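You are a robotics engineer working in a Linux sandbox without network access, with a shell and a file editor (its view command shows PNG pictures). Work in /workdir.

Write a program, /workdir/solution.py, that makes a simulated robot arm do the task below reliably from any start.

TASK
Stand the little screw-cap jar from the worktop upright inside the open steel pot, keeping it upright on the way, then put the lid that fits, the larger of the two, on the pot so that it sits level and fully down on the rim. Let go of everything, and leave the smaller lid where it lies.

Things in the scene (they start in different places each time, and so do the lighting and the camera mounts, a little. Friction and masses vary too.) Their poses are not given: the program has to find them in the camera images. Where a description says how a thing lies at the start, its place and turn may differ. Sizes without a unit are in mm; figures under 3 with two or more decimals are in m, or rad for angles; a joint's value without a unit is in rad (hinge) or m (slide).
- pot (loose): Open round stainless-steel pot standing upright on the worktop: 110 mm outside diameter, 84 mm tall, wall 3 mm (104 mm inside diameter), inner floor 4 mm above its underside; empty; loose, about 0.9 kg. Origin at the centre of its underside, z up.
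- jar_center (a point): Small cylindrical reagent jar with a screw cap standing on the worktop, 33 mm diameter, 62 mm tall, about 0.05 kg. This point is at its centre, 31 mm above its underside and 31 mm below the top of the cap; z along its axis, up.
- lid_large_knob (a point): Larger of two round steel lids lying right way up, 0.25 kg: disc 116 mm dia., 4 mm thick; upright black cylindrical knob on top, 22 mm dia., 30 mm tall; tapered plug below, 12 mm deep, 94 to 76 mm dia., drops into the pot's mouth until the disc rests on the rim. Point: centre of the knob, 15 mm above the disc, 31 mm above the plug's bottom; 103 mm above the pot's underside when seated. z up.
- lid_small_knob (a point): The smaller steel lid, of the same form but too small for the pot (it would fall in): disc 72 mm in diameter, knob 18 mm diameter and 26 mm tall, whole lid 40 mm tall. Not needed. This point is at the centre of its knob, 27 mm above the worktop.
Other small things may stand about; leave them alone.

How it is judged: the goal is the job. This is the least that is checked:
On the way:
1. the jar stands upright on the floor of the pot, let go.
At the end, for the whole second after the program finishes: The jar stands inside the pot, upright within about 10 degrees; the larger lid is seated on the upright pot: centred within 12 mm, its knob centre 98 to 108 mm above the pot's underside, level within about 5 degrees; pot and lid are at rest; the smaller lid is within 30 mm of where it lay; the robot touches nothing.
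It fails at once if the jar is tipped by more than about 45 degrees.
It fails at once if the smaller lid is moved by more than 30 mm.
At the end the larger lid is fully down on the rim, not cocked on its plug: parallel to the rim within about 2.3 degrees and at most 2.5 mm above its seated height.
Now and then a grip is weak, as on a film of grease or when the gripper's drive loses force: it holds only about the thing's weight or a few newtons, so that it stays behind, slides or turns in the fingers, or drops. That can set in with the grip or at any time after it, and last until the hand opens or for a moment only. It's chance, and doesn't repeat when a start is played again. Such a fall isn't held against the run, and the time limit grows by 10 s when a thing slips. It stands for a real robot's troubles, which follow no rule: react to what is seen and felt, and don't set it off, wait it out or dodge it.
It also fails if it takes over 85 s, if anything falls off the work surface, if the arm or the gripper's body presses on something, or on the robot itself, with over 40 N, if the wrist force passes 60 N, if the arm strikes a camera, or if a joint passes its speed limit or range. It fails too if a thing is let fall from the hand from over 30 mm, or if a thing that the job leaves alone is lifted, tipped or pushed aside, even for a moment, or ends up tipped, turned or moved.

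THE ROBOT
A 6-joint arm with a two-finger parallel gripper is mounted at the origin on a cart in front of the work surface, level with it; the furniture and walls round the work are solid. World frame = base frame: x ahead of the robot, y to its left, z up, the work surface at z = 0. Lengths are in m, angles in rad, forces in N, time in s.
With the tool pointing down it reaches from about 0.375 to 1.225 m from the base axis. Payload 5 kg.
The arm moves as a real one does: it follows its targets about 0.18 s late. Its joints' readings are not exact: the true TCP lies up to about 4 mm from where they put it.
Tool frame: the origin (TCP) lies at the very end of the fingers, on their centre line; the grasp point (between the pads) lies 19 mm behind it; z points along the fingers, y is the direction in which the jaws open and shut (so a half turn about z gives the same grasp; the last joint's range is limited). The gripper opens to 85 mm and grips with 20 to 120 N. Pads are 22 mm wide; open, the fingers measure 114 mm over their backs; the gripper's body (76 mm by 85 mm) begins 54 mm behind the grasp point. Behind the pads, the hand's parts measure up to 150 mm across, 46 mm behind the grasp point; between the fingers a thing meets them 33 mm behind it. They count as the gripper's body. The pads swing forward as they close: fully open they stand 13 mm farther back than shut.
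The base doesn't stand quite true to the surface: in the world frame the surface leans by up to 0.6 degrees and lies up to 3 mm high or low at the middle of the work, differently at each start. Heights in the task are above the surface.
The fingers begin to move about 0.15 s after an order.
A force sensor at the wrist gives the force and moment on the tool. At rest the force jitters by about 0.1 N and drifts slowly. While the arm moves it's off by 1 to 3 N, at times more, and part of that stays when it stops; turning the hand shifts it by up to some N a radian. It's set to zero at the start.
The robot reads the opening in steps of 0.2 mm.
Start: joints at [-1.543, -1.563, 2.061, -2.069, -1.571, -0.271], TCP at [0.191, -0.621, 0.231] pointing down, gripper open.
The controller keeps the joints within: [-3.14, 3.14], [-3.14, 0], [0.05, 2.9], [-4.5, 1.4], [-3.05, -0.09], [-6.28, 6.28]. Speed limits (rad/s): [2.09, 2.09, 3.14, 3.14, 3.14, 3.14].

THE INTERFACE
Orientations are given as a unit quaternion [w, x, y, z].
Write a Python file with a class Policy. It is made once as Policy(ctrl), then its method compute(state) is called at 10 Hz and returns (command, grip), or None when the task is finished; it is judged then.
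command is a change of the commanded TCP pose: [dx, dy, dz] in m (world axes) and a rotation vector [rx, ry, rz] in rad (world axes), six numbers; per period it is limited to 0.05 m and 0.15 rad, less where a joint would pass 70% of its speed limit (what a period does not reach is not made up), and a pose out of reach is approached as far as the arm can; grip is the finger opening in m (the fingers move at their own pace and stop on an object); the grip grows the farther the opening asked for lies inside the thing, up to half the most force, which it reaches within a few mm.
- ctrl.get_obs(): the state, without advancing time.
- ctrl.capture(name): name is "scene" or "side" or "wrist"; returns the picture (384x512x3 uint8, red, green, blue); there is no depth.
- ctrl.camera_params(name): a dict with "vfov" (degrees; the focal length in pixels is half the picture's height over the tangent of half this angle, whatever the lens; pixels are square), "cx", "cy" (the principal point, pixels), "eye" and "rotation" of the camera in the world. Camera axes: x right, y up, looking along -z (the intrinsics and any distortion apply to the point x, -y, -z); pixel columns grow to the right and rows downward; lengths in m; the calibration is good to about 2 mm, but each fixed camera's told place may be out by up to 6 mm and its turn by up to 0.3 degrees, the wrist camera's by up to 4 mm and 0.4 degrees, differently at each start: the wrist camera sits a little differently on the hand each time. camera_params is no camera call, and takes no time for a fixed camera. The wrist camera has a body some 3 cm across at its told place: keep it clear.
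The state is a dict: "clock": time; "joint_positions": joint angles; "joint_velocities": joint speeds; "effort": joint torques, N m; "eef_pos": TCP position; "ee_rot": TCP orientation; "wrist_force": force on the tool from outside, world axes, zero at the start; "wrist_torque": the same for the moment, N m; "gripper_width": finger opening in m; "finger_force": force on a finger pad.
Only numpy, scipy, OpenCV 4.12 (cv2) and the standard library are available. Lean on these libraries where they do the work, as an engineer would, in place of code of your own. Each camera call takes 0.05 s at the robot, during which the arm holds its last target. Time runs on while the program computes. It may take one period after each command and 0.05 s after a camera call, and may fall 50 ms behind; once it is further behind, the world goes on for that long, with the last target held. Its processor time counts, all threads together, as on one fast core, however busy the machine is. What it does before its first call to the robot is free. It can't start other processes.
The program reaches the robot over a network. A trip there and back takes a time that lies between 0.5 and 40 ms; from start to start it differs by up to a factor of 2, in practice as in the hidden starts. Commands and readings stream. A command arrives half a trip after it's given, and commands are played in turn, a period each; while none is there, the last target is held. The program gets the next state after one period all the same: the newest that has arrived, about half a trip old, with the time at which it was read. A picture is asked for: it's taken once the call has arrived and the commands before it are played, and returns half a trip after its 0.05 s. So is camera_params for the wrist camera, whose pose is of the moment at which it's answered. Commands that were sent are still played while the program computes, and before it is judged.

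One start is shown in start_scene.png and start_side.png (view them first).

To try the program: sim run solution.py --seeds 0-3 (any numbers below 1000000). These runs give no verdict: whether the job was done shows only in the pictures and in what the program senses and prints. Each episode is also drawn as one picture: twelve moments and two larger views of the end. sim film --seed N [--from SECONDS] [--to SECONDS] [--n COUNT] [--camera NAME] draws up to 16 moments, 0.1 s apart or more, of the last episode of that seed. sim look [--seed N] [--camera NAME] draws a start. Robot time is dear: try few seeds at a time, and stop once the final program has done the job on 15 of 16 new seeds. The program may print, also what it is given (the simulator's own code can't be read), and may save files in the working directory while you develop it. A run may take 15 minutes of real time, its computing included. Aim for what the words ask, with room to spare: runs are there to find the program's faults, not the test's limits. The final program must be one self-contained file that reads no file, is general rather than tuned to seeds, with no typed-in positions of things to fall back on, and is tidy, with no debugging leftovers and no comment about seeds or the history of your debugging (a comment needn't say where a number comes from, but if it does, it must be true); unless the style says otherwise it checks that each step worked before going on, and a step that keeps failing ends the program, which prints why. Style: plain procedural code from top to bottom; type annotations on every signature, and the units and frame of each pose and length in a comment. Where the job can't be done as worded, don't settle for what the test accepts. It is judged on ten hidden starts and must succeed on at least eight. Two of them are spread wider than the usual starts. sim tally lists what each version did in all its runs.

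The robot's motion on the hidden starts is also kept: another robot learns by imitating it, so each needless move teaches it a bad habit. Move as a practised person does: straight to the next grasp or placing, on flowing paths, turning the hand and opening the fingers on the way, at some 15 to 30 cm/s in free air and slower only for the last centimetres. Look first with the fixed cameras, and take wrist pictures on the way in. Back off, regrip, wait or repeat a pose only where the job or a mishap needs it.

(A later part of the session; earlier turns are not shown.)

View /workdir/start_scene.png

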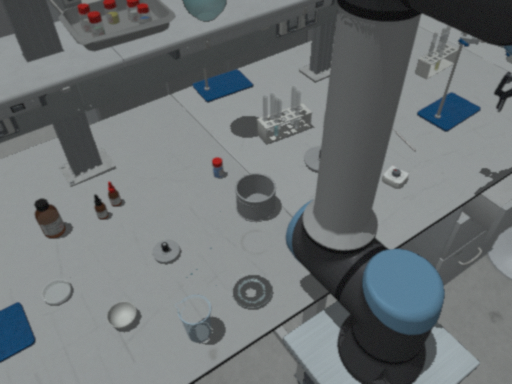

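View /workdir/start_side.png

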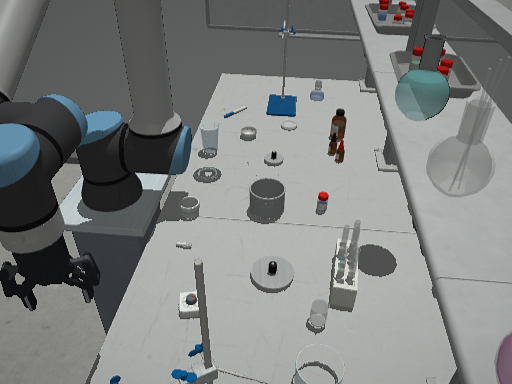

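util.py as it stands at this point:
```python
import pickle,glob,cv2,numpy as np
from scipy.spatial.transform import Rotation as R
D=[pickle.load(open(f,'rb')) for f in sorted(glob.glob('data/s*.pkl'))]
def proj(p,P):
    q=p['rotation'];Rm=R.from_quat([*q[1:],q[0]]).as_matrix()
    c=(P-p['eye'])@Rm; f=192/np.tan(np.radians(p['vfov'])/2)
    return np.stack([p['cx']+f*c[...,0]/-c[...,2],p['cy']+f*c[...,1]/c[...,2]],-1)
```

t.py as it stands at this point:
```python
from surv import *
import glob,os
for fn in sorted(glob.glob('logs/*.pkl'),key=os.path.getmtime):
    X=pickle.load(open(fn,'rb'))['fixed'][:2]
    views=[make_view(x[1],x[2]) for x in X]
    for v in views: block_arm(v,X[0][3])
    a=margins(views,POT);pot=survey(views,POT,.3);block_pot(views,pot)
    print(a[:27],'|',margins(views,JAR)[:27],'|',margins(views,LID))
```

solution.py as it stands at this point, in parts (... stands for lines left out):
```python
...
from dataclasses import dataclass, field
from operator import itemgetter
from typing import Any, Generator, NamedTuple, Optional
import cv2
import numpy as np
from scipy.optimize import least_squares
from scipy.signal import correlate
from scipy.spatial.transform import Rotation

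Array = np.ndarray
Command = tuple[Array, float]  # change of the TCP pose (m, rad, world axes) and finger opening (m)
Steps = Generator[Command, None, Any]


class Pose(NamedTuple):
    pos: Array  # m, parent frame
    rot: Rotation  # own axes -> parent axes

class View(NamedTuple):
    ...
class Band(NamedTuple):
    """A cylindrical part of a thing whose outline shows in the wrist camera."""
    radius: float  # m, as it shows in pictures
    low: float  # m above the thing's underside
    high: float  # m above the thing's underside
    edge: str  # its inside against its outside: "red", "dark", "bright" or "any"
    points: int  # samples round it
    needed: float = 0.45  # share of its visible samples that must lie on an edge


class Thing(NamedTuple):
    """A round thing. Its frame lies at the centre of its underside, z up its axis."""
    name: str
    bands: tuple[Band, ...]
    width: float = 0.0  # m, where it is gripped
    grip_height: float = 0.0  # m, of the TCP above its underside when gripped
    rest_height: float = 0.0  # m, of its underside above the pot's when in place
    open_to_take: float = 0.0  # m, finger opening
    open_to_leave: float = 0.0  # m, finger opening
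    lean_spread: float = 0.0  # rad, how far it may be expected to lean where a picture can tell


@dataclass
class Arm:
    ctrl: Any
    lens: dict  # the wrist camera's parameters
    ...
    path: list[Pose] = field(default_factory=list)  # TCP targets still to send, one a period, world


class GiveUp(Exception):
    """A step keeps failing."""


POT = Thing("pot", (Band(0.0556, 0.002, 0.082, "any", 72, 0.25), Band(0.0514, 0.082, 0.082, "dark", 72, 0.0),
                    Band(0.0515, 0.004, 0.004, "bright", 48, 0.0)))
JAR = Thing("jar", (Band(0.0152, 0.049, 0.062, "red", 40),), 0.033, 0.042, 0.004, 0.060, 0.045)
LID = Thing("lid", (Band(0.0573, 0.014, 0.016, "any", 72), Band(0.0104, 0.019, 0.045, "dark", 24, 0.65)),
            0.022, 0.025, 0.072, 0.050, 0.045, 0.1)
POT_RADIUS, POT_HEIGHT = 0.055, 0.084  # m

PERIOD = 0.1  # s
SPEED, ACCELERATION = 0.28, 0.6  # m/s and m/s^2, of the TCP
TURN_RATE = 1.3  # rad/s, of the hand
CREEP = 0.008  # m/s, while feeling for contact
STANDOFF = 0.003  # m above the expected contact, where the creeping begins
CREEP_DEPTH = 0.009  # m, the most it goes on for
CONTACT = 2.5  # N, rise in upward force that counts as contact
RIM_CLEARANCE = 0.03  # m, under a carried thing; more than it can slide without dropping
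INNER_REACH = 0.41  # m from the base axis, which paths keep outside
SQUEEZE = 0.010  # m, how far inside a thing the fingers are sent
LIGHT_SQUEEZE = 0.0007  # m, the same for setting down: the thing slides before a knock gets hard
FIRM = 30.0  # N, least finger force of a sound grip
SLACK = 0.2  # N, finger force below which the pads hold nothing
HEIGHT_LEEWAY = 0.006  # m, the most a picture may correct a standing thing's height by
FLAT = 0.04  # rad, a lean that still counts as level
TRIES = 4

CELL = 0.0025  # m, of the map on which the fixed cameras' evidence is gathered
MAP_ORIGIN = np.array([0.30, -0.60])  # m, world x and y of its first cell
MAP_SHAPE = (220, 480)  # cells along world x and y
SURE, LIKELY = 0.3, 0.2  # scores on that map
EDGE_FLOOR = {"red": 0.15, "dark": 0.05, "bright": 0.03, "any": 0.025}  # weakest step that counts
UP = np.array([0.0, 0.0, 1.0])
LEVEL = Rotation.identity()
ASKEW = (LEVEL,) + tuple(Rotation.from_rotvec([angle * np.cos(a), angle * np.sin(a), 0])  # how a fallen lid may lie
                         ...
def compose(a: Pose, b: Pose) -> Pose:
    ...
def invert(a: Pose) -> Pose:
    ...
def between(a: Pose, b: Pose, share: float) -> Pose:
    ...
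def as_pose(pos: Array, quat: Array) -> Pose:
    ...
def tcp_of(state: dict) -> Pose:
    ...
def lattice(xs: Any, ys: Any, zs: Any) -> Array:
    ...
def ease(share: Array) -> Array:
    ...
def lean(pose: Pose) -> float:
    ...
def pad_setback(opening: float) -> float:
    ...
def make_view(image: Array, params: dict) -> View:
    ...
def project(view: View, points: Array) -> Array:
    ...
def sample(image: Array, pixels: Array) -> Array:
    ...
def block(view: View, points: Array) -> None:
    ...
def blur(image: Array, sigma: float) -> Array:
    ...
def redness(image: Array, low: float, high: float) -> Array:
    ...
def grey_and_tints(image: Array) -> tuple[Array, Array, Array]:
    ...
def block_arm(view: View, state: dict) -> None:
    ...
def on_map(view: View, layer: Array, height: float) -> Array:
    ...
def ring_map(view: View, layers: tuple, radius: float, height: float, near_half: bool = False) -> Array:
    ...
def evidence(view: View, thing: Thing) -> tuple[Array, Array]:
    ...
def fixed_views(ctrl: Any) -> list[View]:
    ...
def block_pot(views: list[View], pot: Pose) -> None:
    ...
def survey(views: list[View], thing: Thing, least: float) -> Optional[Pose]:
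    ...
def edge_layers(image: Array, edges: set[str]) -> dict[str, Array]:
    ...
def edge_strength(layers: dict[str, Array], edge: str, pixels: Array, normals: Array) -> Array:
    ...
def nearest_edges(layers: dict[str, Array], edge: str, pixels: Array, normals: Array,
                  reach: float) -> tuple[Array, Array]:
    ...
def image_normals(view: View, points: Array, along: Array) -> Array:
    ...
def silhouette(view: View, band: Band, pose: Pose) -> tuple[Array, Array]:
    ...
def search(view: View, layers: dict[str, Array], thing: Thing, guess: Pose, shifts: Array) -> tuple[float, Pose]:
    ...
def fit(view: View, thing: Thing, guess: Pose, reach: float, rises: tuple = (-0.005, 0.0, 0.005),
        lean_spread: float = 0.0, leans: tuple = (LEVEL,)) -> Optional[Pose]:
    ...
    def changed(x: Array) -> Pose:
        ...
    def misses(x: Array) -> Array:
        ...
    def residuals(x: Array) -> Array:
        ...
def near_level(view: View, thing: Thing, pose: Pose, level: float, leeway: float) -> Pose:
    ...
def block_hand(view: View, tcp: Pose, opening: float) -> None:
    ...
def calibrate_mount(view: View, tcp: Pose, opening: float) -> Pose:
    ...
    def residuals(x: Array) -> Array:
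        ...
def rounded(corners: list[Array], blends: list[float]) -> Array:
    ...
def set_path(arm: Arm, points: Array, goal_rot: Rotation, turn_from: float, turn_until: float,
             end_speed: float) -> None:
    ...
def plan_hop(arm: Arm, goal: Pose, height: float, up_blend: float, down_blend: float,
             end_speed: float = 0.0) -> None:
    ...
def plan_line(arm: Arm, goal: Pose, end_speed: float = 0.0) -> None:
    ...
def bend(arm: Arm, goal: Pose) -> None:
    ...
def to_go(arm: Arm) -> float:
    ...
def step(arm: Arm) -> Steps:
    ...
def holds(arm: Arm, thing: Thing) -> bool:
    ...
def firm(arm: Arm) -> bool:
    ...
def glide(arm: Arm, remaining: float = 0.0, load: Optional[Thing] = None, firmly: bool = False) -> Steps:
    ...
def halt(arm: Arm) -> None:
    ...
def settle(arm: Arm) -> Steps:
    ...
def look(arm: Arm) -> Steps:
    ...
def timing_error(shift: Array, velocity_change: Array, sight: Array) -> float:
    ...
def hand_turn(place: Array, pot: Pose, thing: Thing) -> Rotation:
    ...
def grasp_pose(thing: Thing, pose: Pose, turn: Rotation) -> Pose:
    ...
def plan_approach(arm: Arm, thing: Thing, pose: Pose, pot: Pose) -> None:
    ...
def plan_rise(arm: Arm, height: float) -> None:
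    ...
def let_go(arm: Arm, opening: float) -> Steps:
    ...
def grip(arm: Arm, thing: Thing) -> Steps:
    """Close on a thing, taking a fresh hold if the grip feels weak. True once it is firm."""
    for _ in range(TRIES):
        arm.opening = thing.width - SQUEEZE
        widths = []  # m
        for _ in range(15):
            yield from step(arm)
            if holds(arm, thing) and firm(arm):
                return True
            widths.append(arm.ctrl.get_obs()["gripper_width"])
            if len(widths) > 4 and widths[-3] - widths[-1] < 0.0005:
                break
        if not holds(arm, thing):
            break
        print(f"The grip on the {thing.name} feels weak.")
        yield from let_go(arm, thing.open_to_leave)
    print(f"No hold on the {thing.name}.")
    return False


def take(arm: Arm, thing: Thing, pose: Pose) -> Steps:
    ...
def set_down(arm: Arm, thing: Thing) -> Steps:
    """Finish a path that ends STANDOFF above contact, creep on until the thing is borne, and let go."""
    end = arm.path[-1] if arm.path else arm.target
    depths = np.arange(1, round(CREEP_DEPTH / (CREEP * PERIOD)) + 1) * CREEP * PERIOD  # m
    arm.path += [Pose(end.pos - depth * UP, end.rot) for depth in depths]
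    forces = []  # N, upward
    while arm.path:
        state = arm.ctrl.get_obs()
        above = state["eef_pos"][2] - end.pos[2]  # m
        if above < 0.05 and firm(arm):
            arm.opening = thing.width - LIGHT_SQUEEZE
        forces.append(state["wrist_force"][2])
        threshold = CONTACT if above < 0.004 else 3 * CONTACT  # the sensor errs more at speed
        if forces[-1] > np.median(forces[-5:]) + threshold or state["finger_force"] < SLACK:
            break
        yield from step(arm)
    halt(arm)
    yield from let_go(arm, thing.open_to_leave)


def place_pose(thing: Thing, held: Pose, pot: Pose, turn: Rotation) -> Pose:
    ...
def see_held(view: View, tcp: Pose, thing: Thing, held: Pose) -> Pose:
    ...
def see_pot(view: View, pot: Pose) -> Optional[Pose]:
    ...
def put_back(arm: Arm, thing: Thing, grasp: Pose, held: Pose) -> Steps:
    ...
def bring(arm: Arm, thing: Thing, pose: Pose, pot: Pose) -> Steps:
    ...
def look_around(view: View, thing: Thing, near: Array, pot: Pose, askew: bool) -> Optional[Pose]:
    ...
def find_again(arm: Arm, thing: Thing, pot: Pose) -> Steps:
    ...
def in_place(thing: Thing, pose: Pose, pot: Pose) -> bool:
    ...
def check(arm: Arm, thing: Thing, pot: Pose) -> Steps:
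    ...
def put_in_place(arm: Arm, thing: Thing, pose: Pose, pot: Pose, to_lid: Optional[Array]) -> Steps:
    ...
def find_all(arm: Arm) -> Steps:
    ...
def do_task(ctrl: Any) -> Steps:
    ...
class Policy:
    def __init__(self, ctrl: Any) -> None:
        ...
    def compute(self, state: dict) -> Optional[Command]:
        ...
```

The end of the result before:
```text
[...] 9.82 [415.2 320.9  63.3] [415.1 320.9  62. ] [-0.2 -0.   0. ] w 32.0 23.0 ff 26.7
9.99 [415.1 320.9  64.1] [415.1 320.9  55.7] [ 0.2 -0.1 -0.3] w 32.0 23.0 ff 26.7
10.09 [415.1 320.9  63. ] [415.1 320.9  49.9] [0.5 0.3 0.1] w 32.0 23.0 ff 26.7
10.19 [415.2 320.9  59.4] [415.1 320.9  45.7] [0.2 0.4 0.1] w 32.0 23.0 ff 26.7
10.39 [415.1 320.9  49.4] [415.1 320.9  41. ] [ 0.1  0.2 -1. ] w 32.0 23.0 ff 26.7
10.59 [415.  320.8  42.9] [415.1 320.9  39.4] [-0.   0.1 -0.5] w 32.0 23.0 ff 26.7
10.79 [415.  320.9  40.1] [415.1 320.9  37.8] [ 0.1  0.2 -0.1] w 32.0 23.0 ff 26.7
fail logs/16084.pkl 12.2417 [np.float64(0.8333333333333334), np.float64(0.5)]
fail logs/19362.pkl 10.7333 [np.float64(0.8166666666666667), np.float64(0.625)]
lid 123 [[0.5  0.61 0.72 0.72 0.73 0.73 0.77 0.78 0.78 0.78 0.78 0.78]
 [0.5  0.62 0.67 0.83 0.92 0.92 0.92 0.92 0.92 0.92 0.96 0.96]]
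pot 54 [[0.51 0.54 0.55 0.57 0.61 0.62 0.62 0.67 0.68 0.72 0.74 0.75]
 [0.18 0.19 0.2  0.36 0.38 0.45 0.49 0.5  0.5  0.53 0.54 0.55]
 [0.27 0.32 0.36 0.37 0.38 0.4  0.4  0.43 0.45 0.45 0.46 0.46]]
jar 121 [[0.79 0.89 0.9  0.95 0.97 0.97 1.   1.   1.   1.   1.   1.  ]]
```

```bash
cd /workdir; sed -i 's/"dark", 24, 0.65))/"dark", 24, 0.55))/; s/^FIRM = 30.0 /FIRM = 45.0 /' solution.py; python3 - <<'E'
s=open('/workdir/solution.py').read()
a=s.index('POT = Thing(');b=s.index('POT_RADIUS, POT_HEIGHT =')
s=s[:a]+'''POT = Thing("pot", (Band(0.0556, 0.002, 0.082, "any", 72, 0.25),  # outside
                    Band(0.0514, 0.082, 0.082, "dark", 72, 0.0),  # inner edge of the rim
                    Band(0.0515, 0.004, 0.004, "bright", 48, 0.0)))  # floor
JAR = Thing("jar", (Band(0.0152, 0.049, 0.062, "red", 40, 0.45),),  # cap
            width=0.033, grip_height=0.042, rest_height=0.004, open_to_take=0.060)
LID = Thing("lid", (Band(0.0573, 0.014, 0.016, "any", 72, 0.45),  # disc
                    Band(0.0104, 0.019, 0.045, "dark", 24, 0.55)),  # knob
            width=0.022, grip_height=0.025, rest_height=0.072, open_to_take=0.050, lean_spread=0.1)
'''+s[b:]
s=s.replace("needed: float = 0.45 ","needed: float ").replace("    open_to_leave: float = 0.0  # m, finger opening\n","").replace("thing.open_to_leave","RELEASE")
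s=s.replace("FIRM = 45.0","RELEASE = 0.045  # m, opening for letting go; the fingers still fit inside the pot\nFIRM = 45.0")
s=s.replace("Steps = Generator[Command, None, Any]","Steps = Generator[Command, None, Any]  # a procedure that yields one command a period")
open('/workdir/solution.py','w').write(s)
E
sed -n '1,/^def project/p' solution.py; awk 'length>120' solution.py; python3 -m pyflakes solution.py 2>&1 | head; sim run solution.py --seeds 100-107
```

```text
"""Stand the jar in the pot, then seat the larger lid on the pot.

The fixed cameras find the things to within a centimetre. The wrist camera, calibrated on the
fingertips, refines each place on the way in and checks each step. Things are set down by feel.

Units are m, rad, N and s. Poses are in the world (base) frame unless a comment says otherwise.
"""
from dataclasses import dataclass, field
from operator import itemgetter
from typing import Any, Generator, NamedTuple, Optional

import cv2
import numpy as np
from scipy.optimize import least_squares
from scipy.signal import correlate
from scipy.spatial.transform import Rotation

Array = np.ndarray
Command = tuple[Array, float]  # change of the TCP pose (m, rad, world axes) and finger opening (m)
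Steps = Generator[Command, None, Any]  # a procedure that yields one command a period


class Pose(NamedTuple):
    pos: Array  # m, parent frame
    rot: Rotation  # own axes -> parent axes


class View(NamedTuple):
    image: Array  # RGB, 0 to 255
    camera: Pose  # world
    focal: float  # px
    centre: Array  # principal point, px
    clear: Array  # per pixel: 1, or 0 where something known is in the way


class Band(NamedTuple):
    """A cylindrical part of a thing whose outline shows in the wrist camera."""
    radius: float  # m, as it shows in pictures
    low: float  # m above the thing's underside
    high: float  # m above the thing's underside
    edge: str  # its inside against its outside: "red", "dark", "bright" or "any"
    points: int  # samples round it
    needed: float  # share of its visible samples that must lie on an edge


class Thing(NamedTuple):
    """A round thing. Its frame lies at the centre of its underside, z up its axis."""
    name: str
    bands: tuple[Band, ...]
    width: float = 0.0  # m, where it is gripped
    grip_height: float = 0.0  # m, of the TCP above its underside when gripped
    rest_height: float = 0.0  # m, of its underside above the pot's when in place
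    open_to_take: float = 0.0  # m, finger opening
    lean_spread: float = 0.0  # rad, how far it may be expected to lean where a picture can tell


@dataclass
class Arm:
    ctrl: Any
    lens: dict  # the wrist camera's parameters
    mount: Pose  # wrist camera, tool frame
    target: Pose  # commanded TCP, world
    opening: float  # m, commanded
    picture_age: float = 0.056  # s, from the moment a wrist picture shows to the end of its call
    path: list[Pose] = field(default_factory=list)  # TCP targets still to send, one a period, world


class GiveUp(Exception):
    """A step keeps failing."""


POT = Thing("pot", (Band(0.0556, 0.002, 0.082, "any", 72, 0.25),  # outside
                    Band(0.0514, 0.082, 0.082, "dark", 72, 0.0),  # inner edge of the rim
                    Band(0.0515, 0.004, 0.004, "bright", 48, 0.0)))  # floor
JAR = Thing("jar", (Band(0.0152, 0.049, 0.062, "red", 40, 0.45),),  # cap
            width=0.033, grip_height=0.042, rest_height=0.004, open_to_take=0.060)
LID = Thing("lid", (Band(0.0573, 0.014, 0.016, "any", 72, 0.45),  # disc
                    Band(0.0104, 0.019, 0.045, "dark", 24, 0.55)),  # knob
            width=0.022, grip_height=0.025, rest_height=0.072, open_to_take=0.050, lean_spread=0.1)
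POT_RADIUS, POT_HEIGHT = 0.055, 0.084  # m

PERIOD = 0.1  # s
SPEED, ACCELERATION = 0.28, 0.6  # m/s and m/s^2, of the TCP
TURN_RATE = 1.3  # rad/s, of the hand
CREEP = 0.008  # m/s, while feeling for contact
STANDOFF = 0.003  # m above the expected contact, where the creeping begins
CREEP_DEPTH = 0.009  # m, the most it goes on for
CONTACT = 2.5  # N, rise in upward force that counts as contact
RIM_CLEARANCE = 0.03  # m, under a carried thing; more than it can slide without dropping
INNER_REACH = 0.41  # m from the base axis, which paths keep outside
SQUEEZE = 0.010  # m, how far inside a thing the fingers are sent
LIGHT_SQUEEZE = 0.0007  # m, the same for setting down: the thing slides before a knock gets hard
RELEASE = 0.045  # m, opening for letting go; the fingers still fit inside the pot
FIRM = 45.0  # N, least finger force of a sound grip
SLACK = 0.2  # N, finger force below which the pads hold nothing
HEIGHT_LEEWAY = 0.006  # m, the most a picture may correct a standing thing's height by
FLAT = 0.04  # rad, a lean that still counts as level
TRIES = 4

CELL = 0.0025  # m, of the map on which the fixed cameras' evidence is gathered
MAP_ORIGIN = np.array([0.30, -0.60])  # m, world x and y of its first cell
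MAP_SHAPE = (220, 480)  # cells along world x and y
SURE, LIKELY = 0.3, 0.2  # scores on that map
EDGE_FLOOR = {"red": 0.15, "dark": 0.05, "bright": 0.03, "any": 0.025}  # weakest step that counts
UP = np.array([0.0, 0.0, 1.0])
LEVEL = Rotation.identity()
ASKEW = (LEVEL,) + tuple(Rotation.from_rotvec([angle * np.cos(a), angle * np.sin(a), 0])  # how a fallen lid may lie
                         for angle in (0.2, 0.42) for a in np.radians(np.arange(0, 360, 45)))


# ---- Geometry ----

def compose(a: Pose, b: Pose) -> Pose:
    return Pose(a.pos + a.rot.apply(b.pos), a.rot * b.rot)


def invert(a: Pose) -> Pose:
    return Pose(-a.rot.inv().apply(a.pos), a.rot.inv())


def between(a: Pose, b: Pose, share: float) -> Pose:
    turn = (b.rot * a.rot.inv()).as_rotvec()
    return Pose(a.pos + share * (b.pos - a.pos), Rotation.from_rotvec(share * turn) * a.rot)


def as_pose(pos: Array, quat: Array) -> Pose:
    return Pose(np.array(pos, float), Rotation.from_quat(quat, scalar_first=True))


def tcp_of(state: dict) -> Pose:
    return as_pose(state["eef_pos"], state["ee_rot"])


def lattice(xs: Any, ys: Any, zs: Any) -> Array:
    return np.stack(np.meshgrid(xs, ys, zs), axis=-1).reshape(-1, 3)


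def ease(share: Array) -> Array:
    share = np.clip(share, 0, 1)
    return share * share * (3 - 2 * share)


def lean(pose: Pose) -> float:
    """The angle (rad) between a thing's axis and the world's vertical."""
    return float(np.arccos(np.clip(pose.rot.apply(UP)[2], -1, 1)))


def pad_setback(opening: float) -> float:
    """How far (m) the fingertips stand behind the TCP at an opening (m)."""
    return 0.013 * (max(opening, 0.0) / 0.085) ** 2.5


# ---- Pictures ----

def make_view(image: Array, params: dict) -> View:
    focal = image.shape[0] / 2 / np.tan(np.radians(params["vfov"]) / 2)
    return View(image.astype(np.float32), as_pose(params["eye"], params["rotation"]), focal,
                np.array([params["cx"], params["cy"]]), np.ones(image.shape[:2], np.float32))


def project(view: View, points: Array) -> Array:
seed 100: ran (18.57 s, 0.4 s of it while the program computed)
  peaks (forces smoothed over 0.04 s; joint_speed as a share of its limit): {'wrist_N': 18.56, 'joint_speed': 0.49}
  printed:
    Done: the jar stands in the pot and the lid is seated.
seed 101: ran (15.53 s, 0.33 s of it while the program computed)
  peaks (forces smoothed over 0.04 s; joint_speed as a share of its limit): {'wrist_N': 21.25, 'joint_speed': 0.51}
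  printed:
    Done: the jar stands in the pot and the lid is seated.
seed 102: ran (17.71 s, 0.39 s of it while the program computed)
  peaks (forces smoothed over 0.04 s; joint_speed as a share of its limit): {'wrist_N': 22.28, 'joint_speed': 0.51}
  printed:
    Done: the jar stands in the pot and the lid is seated.
seed 103: ran (18.33 s, 0.4 s of it while the program computed)
  peaks (forces smoothed over 0.04 s; joint_speed as a share of its limit): {'wrist_N': 26.07, 'joint_speed': 0.53}
  printed:
    The grip on the jar gave way while lifting.
    Done: the jar stands in the pot and the lid is seated.
seed 104: ran (15.97 s, 0.17 s of it while the program computed)
  peaks (forces smoothed over 0.04 s; joint_speed as a share of its limit): {'wrist_N': 26.0, 'joint_speed': 0.49}
  printed:
    Done: the jar stands in the pot and the lid is seated.
seed 105: ran (17.04 s, 0.15 s of it while the program computed)
  peaks (forces smoothed over 0.04 s; joint_speed as a share of its limit): {'wrist_N': 15.67, 'joint_speed': 0.48}
  printed:
    Done: the jar stands in the pot and the lid is seated.
seed 106: ran (16.67 s, 0.3 s of it while the program computed)
  peaks (forces smoothed over 0.04 s; joint_speed as a share of its limit): {'wrist_N': 15.4, 'joint_speed': 0.54}
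  printed:
    Done: the jar stands in the pot and the lid is seated.
seed 107: ran (15.52 s, 0.23 s of it while the program computed)
  peaks (forces smoothed over 0.04 s; joint_speed as a share of its limit): {'wrist_N': 18.08, 'joint_speed': 0.53}
  printed:
    Done: the jar stands in the pot and the lid is seated.
seed 100 drawn, picture: /workdir/pics/film_57_100.png
seed 101 drawn, picture: /workdir/pics/film_57_101.png
seed 102 drawn, picture: /workdir/pics/film_57_102.png
seed 103 drawn, picture: /workdir/pics/film_57_103.png
seed 104 drawn, picture: /workdir/pics/film_57_104.png
seed 105 drawn, picture: /workdir/pics/film_57_105.png
seed 106 drawn, picture: /workdir/pics/film_57_106.png
seed 107 drawn, picture: /workdir/pics/film_57_107.png
8 run
```

```bash
cd /workdir; sim run solution.py --seeds 108-115 | grep -v drawn; cat > endm.py <<'E'
import cv2,glob,numpy as np,sys
for name,seeds in (('a',range(100,108)),('b',range(108,116))):
    T=[]
    for s in seeds:
        im=cv2.imread(sorted(glob.glob(f'pics/film_*_{s}.png'))[-1])
        w=im[790:1030,200:440];sd=cv2.resize(im[790:1060,790:1060],(480,480),interpolation=cv2.INTER_CUBIC)
        t=np.hstack([sd,np.vstack([w,cv2.resize(im[450:675,30:255],(240,240))])]);cv2.putText(t,str(s),(5,25),0,.9,(0,255,255),2);T.append(t)
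    T.append(0*T[0]);cv2.imwrite(f'pics/end_{name}.png',np.vstack([np.hstack(T[i:i+3]) for i in (0,3,6)]))
E
python3 endm.py
```

View /workdir/pics/end_a.png

View /workdir/pics/end_b.png

```text
seed 108: ran (15.98 s, 0.32 s of it while the program computed)
  peaks (forces smoothed over 0.04 s; joint_speed as a share of its limit): {'wrist_N': 22.25, 'joint_speed': 0.55}
  printed:
    Done: the jar stands in the pot and the lid is seated.
seed 109: ran (20.02 s, 0.47 s of it while the program computed)
  peaks (forces smoothed over 0.04 s; joint_speed as a share of its limit): {'wrist_N': 19.25, 'joint_speed': 0.56}
  printed:
    The grip on the jar gave way while lifting.
    Done: the jar stands in the pot and the lid is seated.
seed 110: ran (16.44 s, 0.33 s of it while the program computed)
  peaks (forces smoothed over 0.04 s; joint_speed as a share of its limit): {'wrist_N': 19.31, 'joint_speed': 0.48}
  printed:
    Done: the jar stands in the pot and the lid is seated.
seed 111: ran (15.05 s, 0.26 s of it while the program computed)
  peaks (forces smoothed over 0.04 s; joint_speed as a share of its limit): {'wrist_N': 15.71, 'joint_speed': 0.54}
  printed:
    Done: the jar stands in the pot and the lid is seated.
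seed 112: ran (17.57 s, 0.17 s of it while the program computed)
  peaks (forces smoothed over 0.04 s; joint_speed as a share of its limit): {'wrist_N': 17.88, 'joint_speed': 0.48}
  printed:
    Done: the jar stands in the pot and the lid is seated.
seed 113: ran (18.63 s, 0.22 s of it while the program computed)
  peaks (forces smoothed over 0.04 s; joint_speed as a share of its limit): {'wrist_N': 16.04, 'joint_speed': 0.45}
  printed:
    Done: the jar stands in the pot and the lid is seated.
seed 114: ran (16.57 s, 0.09 s of it while the program computed)
  peaks (forces smoothed over 0.04 s; joint_speed as a share of its limit): {'wrist_N': 27.09, 'joint_speed': 0.6}
  printed:
    Done: the jar stands in the pot and the lid is seated.
seed 115: ran (15.63 s, 0.14 s of it while the program computed)
  peaks (forces smoothed over 0.04 s; joint_speed as a share of its limit): {'wrist_N': 24.99, 'joint_speed': 0.53}
  printed:
    Done: the jar stands in the pot and the lid is seated.
8 run
```

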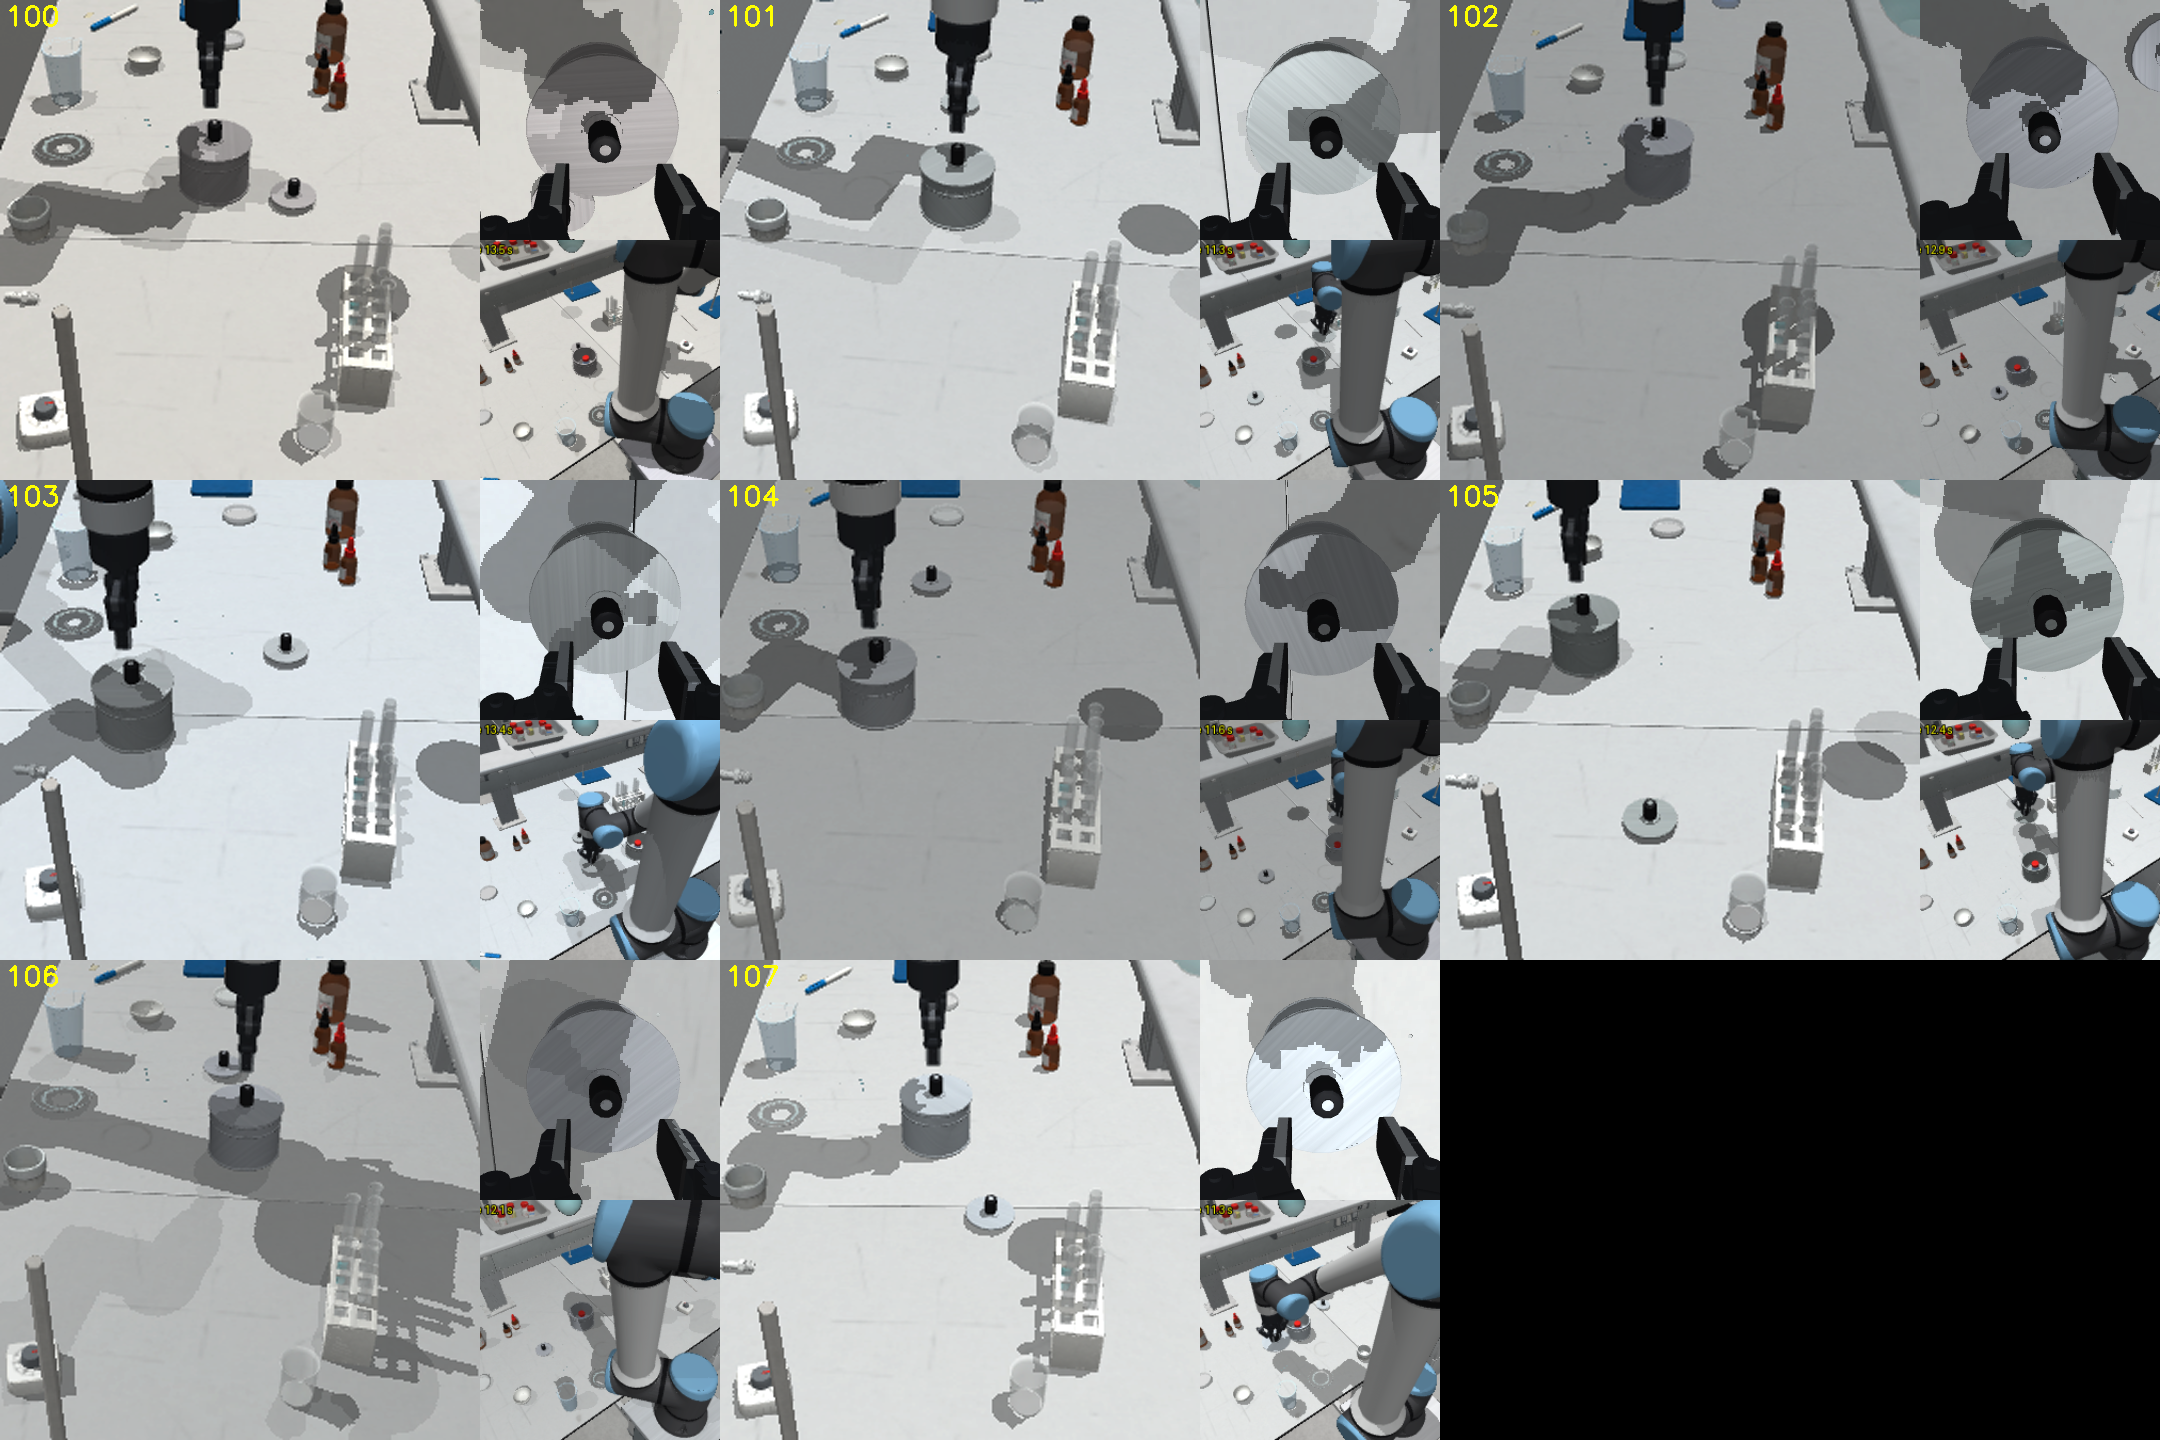

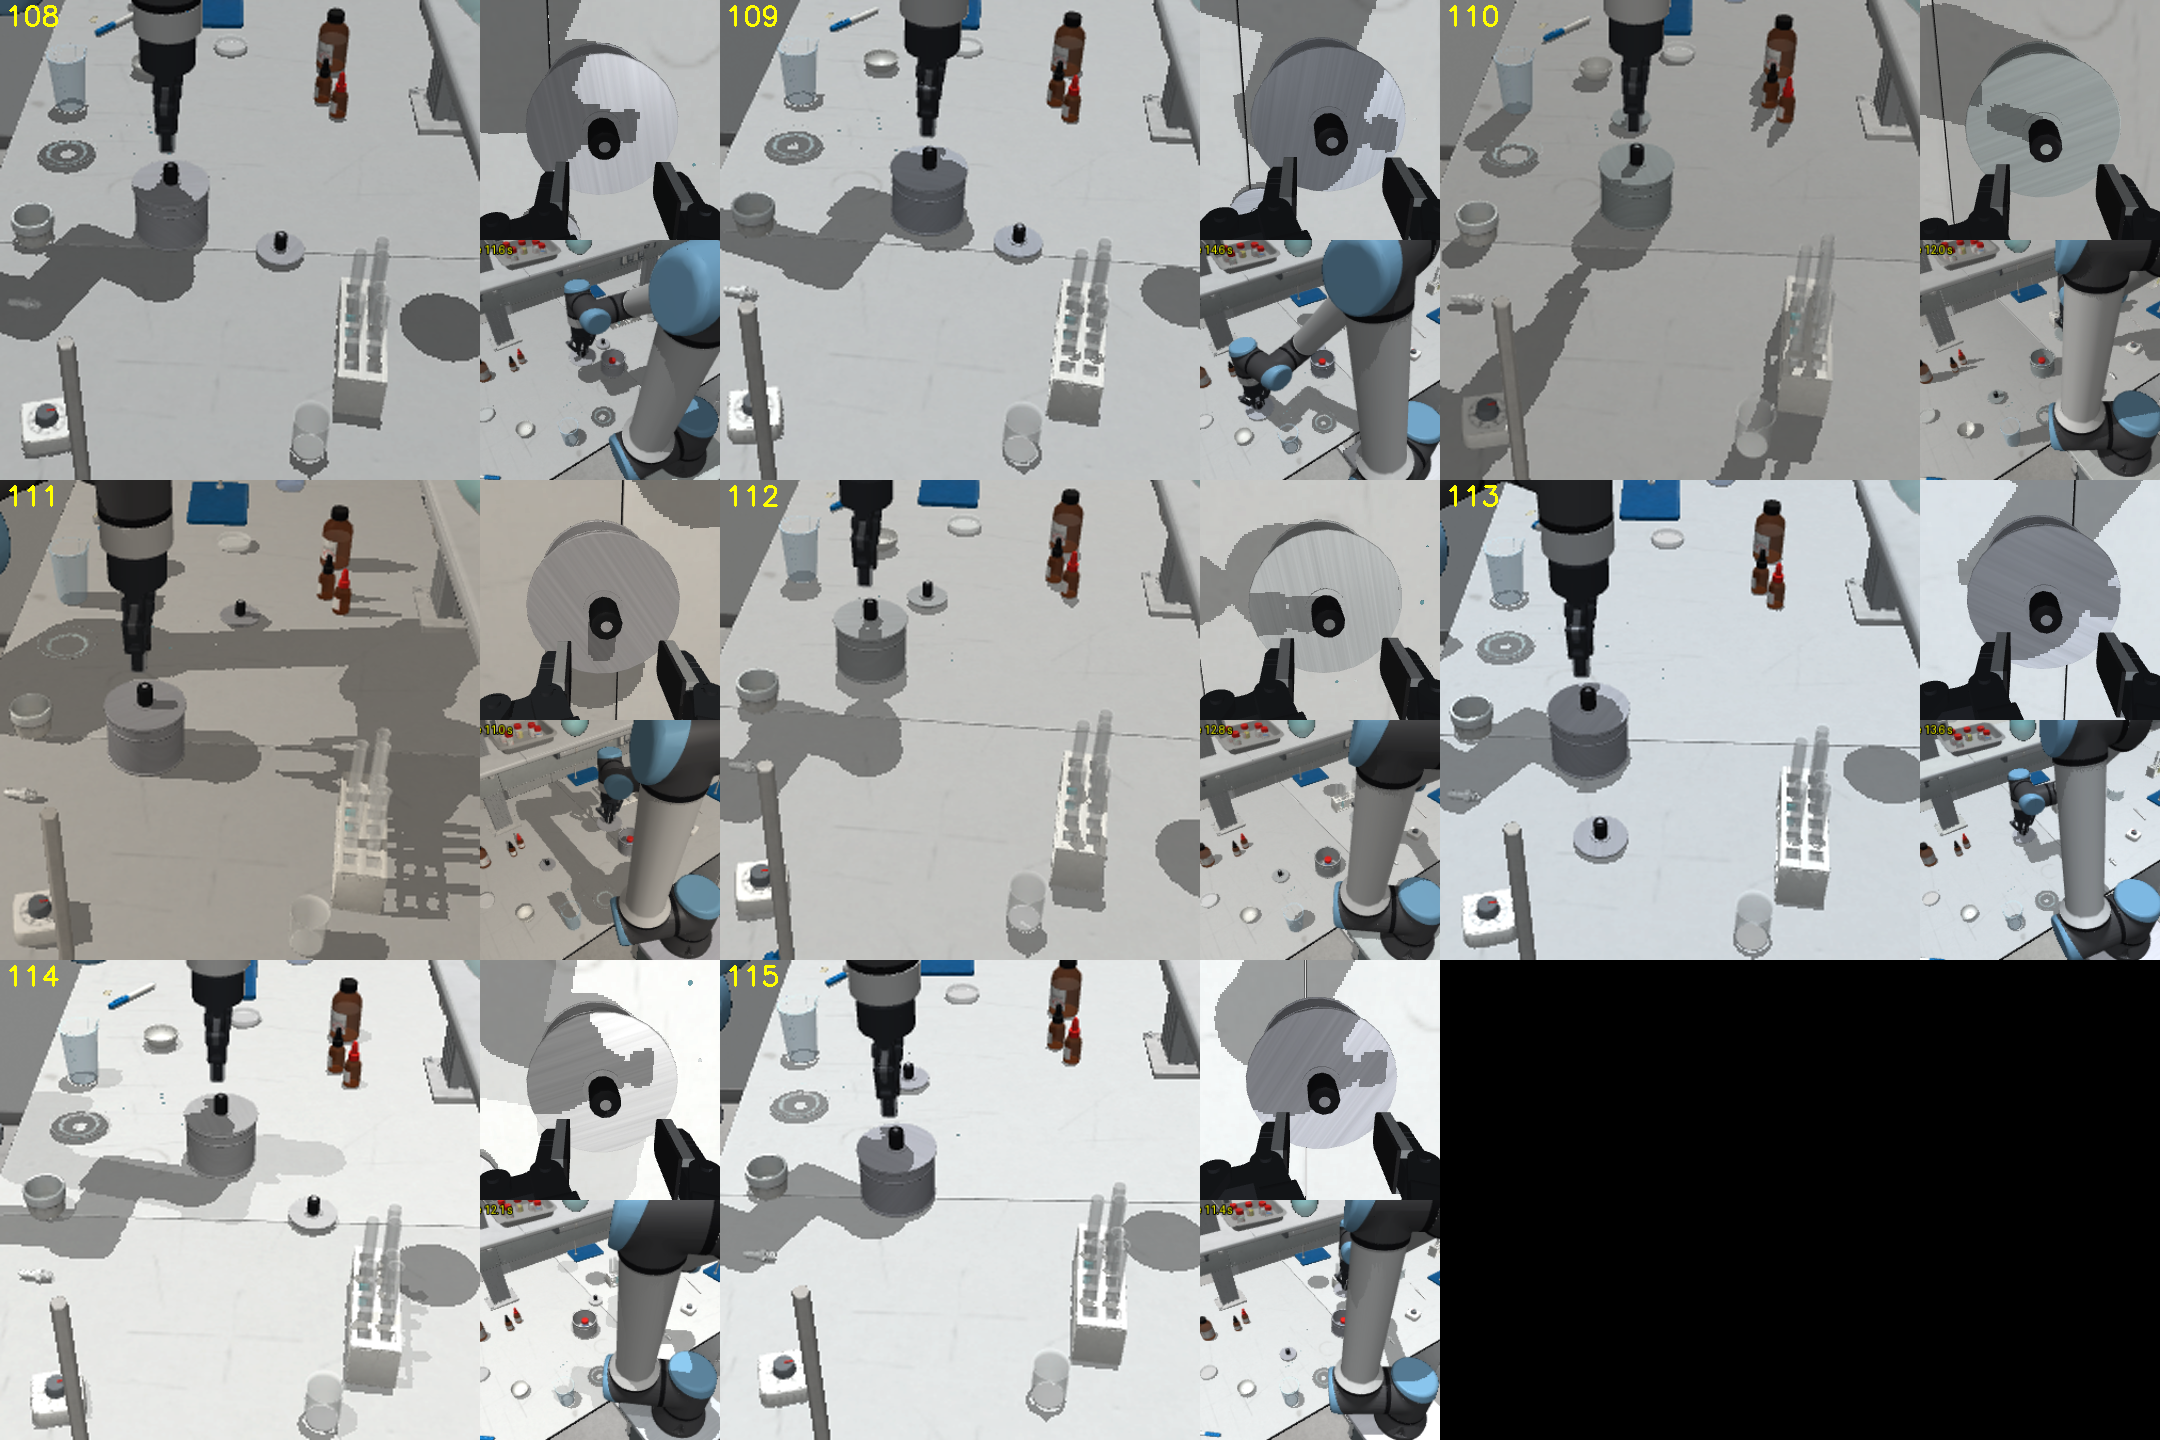

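```bash
cd /workdir; cat > t.py <<'E'
from solution import *
import solution as S
from util import D
rng=np.random.default_rng(0);st=D[0]['st'];worst=dict(r=9,step=0,turn=0,T=0);yaws=[]
def run(arm):
    P=[arm.target]+arm.path;p=np.array([x.pos for x in P]);assert np.isfinite(p).all()
    worst['r']=min(worst['r'],np.hypot(*p[:,:2].T).min());worst['step']=max(worst['step'],np.linalg.norm(np.diff(p,axis=0),axis=1).max())
    base=np.diff(np.unwrap(np.arctan2(p[:,1],p[:,0])));yaw=np.array([(b.rot*a.rot.inv()).as_rotvec()[2] for a,b in zip(P,P[1:])])
    worst['turn']=max(worst['turn'],np.abs(yaw-base).max()*10);worst['T']=max(worst['T'],len(P)/10);arm.target=P[-1];arm.path=[]
n=0
while n<400:
    pot=Pose(np.r_[rng.uniform(.4,.62),rng.uniform(-.18,.18),0],LEVEL);j,l=[Pose(np.r_[rng.uniform(.36,.75),rng.uniform(-.48,.48),0],LEVEL) for _ in 'ab']
    if np.linalg.norm(j.pos-pot.pos)<.09 or np.linalg.norm(l.pos-pot.pos)<.125 or min(np.linalg.norm(j.pos),np.linalg.norm(l.pos))<.4: continue
    n+=1;arm=Arm(None,{},None,tcp_of(st),.085)
    for th,p in((JAR,j),(LID,l)):
        plan_approach(arm,th,p,pot);run(arm);yaws.append((arm.target.rot*Rotation.from_euler('xz',[np.pi,np.pi]).inv()).magnitude())
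        plan_hop(arm,place_pose(th,compose(invert(arm.target),p),pot,arm.target.rot),.114+th.grip_height,.055,.04,CREEP);run(arm)
print(worst,'turned share',np.mean(np.array(yaws)>.01))
class C:
    def capture(s,n): return np.full((384,512,3),120,'u1')
    def camera_params(s,n): return D[0][n][1]
    def get_obs(s): return st
p=Policy(C());x=st['eef_pos'].copy();k=0
while (c:=p.compute(st)) is not None: x=x+c[0][:3];k+=1
print(k,x)
E
python3 t.py; sed -i 's/^The fixed cameras find the things to within a centimetre\. The wrist camera, calibrated on the$/The fixed cameras find the things roughly. The wrist camera, calibrated on the/' solution.py; head -5 solution.py; sim run solution.py --seeds 116; sim tally | tail -22
```

```text
{'r': np.float64(0.4005315703152183), 'step': np.float64(0.02799956841176233), 'turn': np.float64(1.9076333985775153), 'T': 5.6} turned share 0.02125
The fingertips don't show clearly: using the wrist camera's told place.
Giving up: the fixed cameras don't show the pot, the jar and the larger lid.
64 [0.6153703  0.20939946 0.23134064]
"""Stand the jar in the pot, then seat the larger lid on the pot.

The fixed cameras find the things roughly. The wrist camera, calibrated on the
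fingertips, refines each place on the way in and checks each step. Things are set down by feel.

seed 116: ran (14.85 s, 0.08 s of it while the program computed)
  peaks (forces smoothed over 0.04 s; joint_speed as a share of its limit): {'wrist_N': 17.06, 'joint_speed': 0.53}
  printed:
    The lid has slid in the fingers.
    Done: the jar stands in the pot and the lid is seated.
seed 116 drawn, picture: /workdir/pics/film_66_116.png
1 run
versions 1-11: 33 runs
version 12, dev.py: 1 runs, on seeds 16; peak wrist force 26 N, highest fall 24 mm, largest shift of a thing to be left alone 0 mm
version 13, dev.py: 1 runs, on seeds 15; peak wrist force 24 N, highest fall 0 mm, largest shift of a thing to be left alone 0 mm
version 14, dev.py: 2 runs, on seeds 17-18; peak wrist force 74 N, highest fall 28 mm, largest shift of a thing to be left alone 0 mm
version 15, dev.py: 1 runs, on seeds 19; peak wrist force 47 N, highest fall 2 mm, largest shift of a thing to be left alone 0 mm
version 16, dev.py: 1 runs, on seeds 15; peak wrist force 2 N, highest fall 0 mm, largest shift of a thing to be left alone 0 mm
version 17, dev.py: 1 runs, on seeds 15; peak wrist force 40 N, highest fall 0 mm, largest shift of a thing to be left alone 0 mm
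version 18, dev.py: 1 runs, on seeds 18; peak wrist force 17 N, highest fall 23 mm, largest shift of a thing to be left alone 0 mm
version 19, dev.py: 1 runs, on seeds 20; peak wrist force 21 N, highest fall 14 mm, largest shift of a thing to be left alone 0 mm
version 20, dev.py: 1 runs, on seeds 19; peak wrist force 31 N, highest fall 1 mm, largest shift of a thing to be left alone 0 mm
version 21, dev.py: 6 runs, on seeds 21-26; peak wrist force 24 N, highest fall 0 mm, largest shift of a thing to be left alone 0 mm
version 22, solution.py: 16 runs, on seeds 100-115; peak wrist force 27 N, highest fall 0 mm, largest shift of a thing to be left alone 0 mm
version 23, solution.py as it stands: 1 runs, on seeds 116; peak wrist force 17 N, highest fall 0 mm, largest shift of a thing to be left alone 0 mm
```

View /workdir/pics/film_66_116.png

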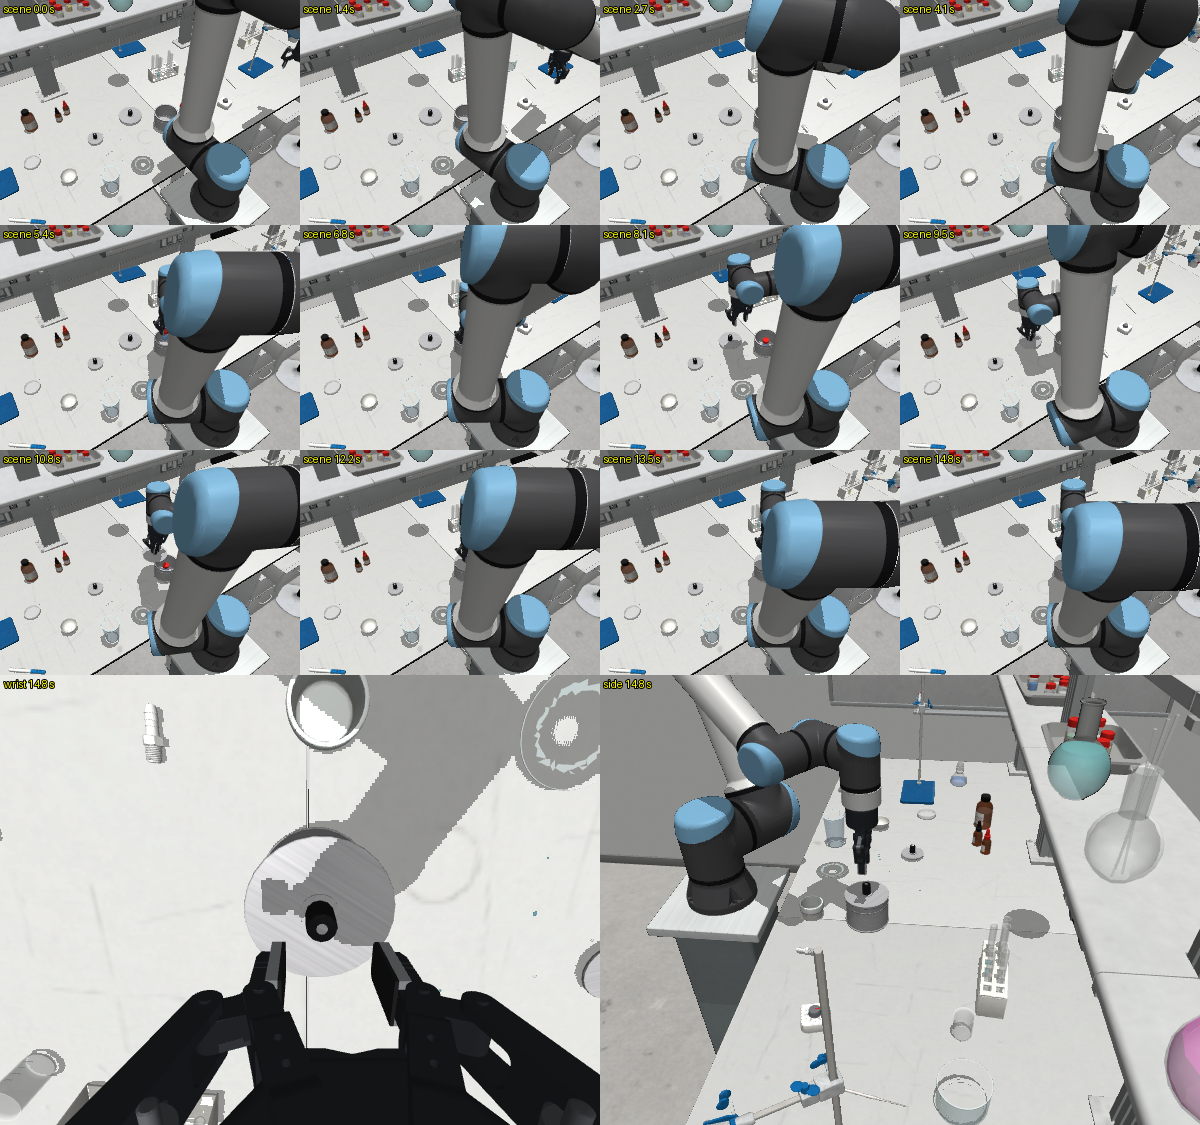

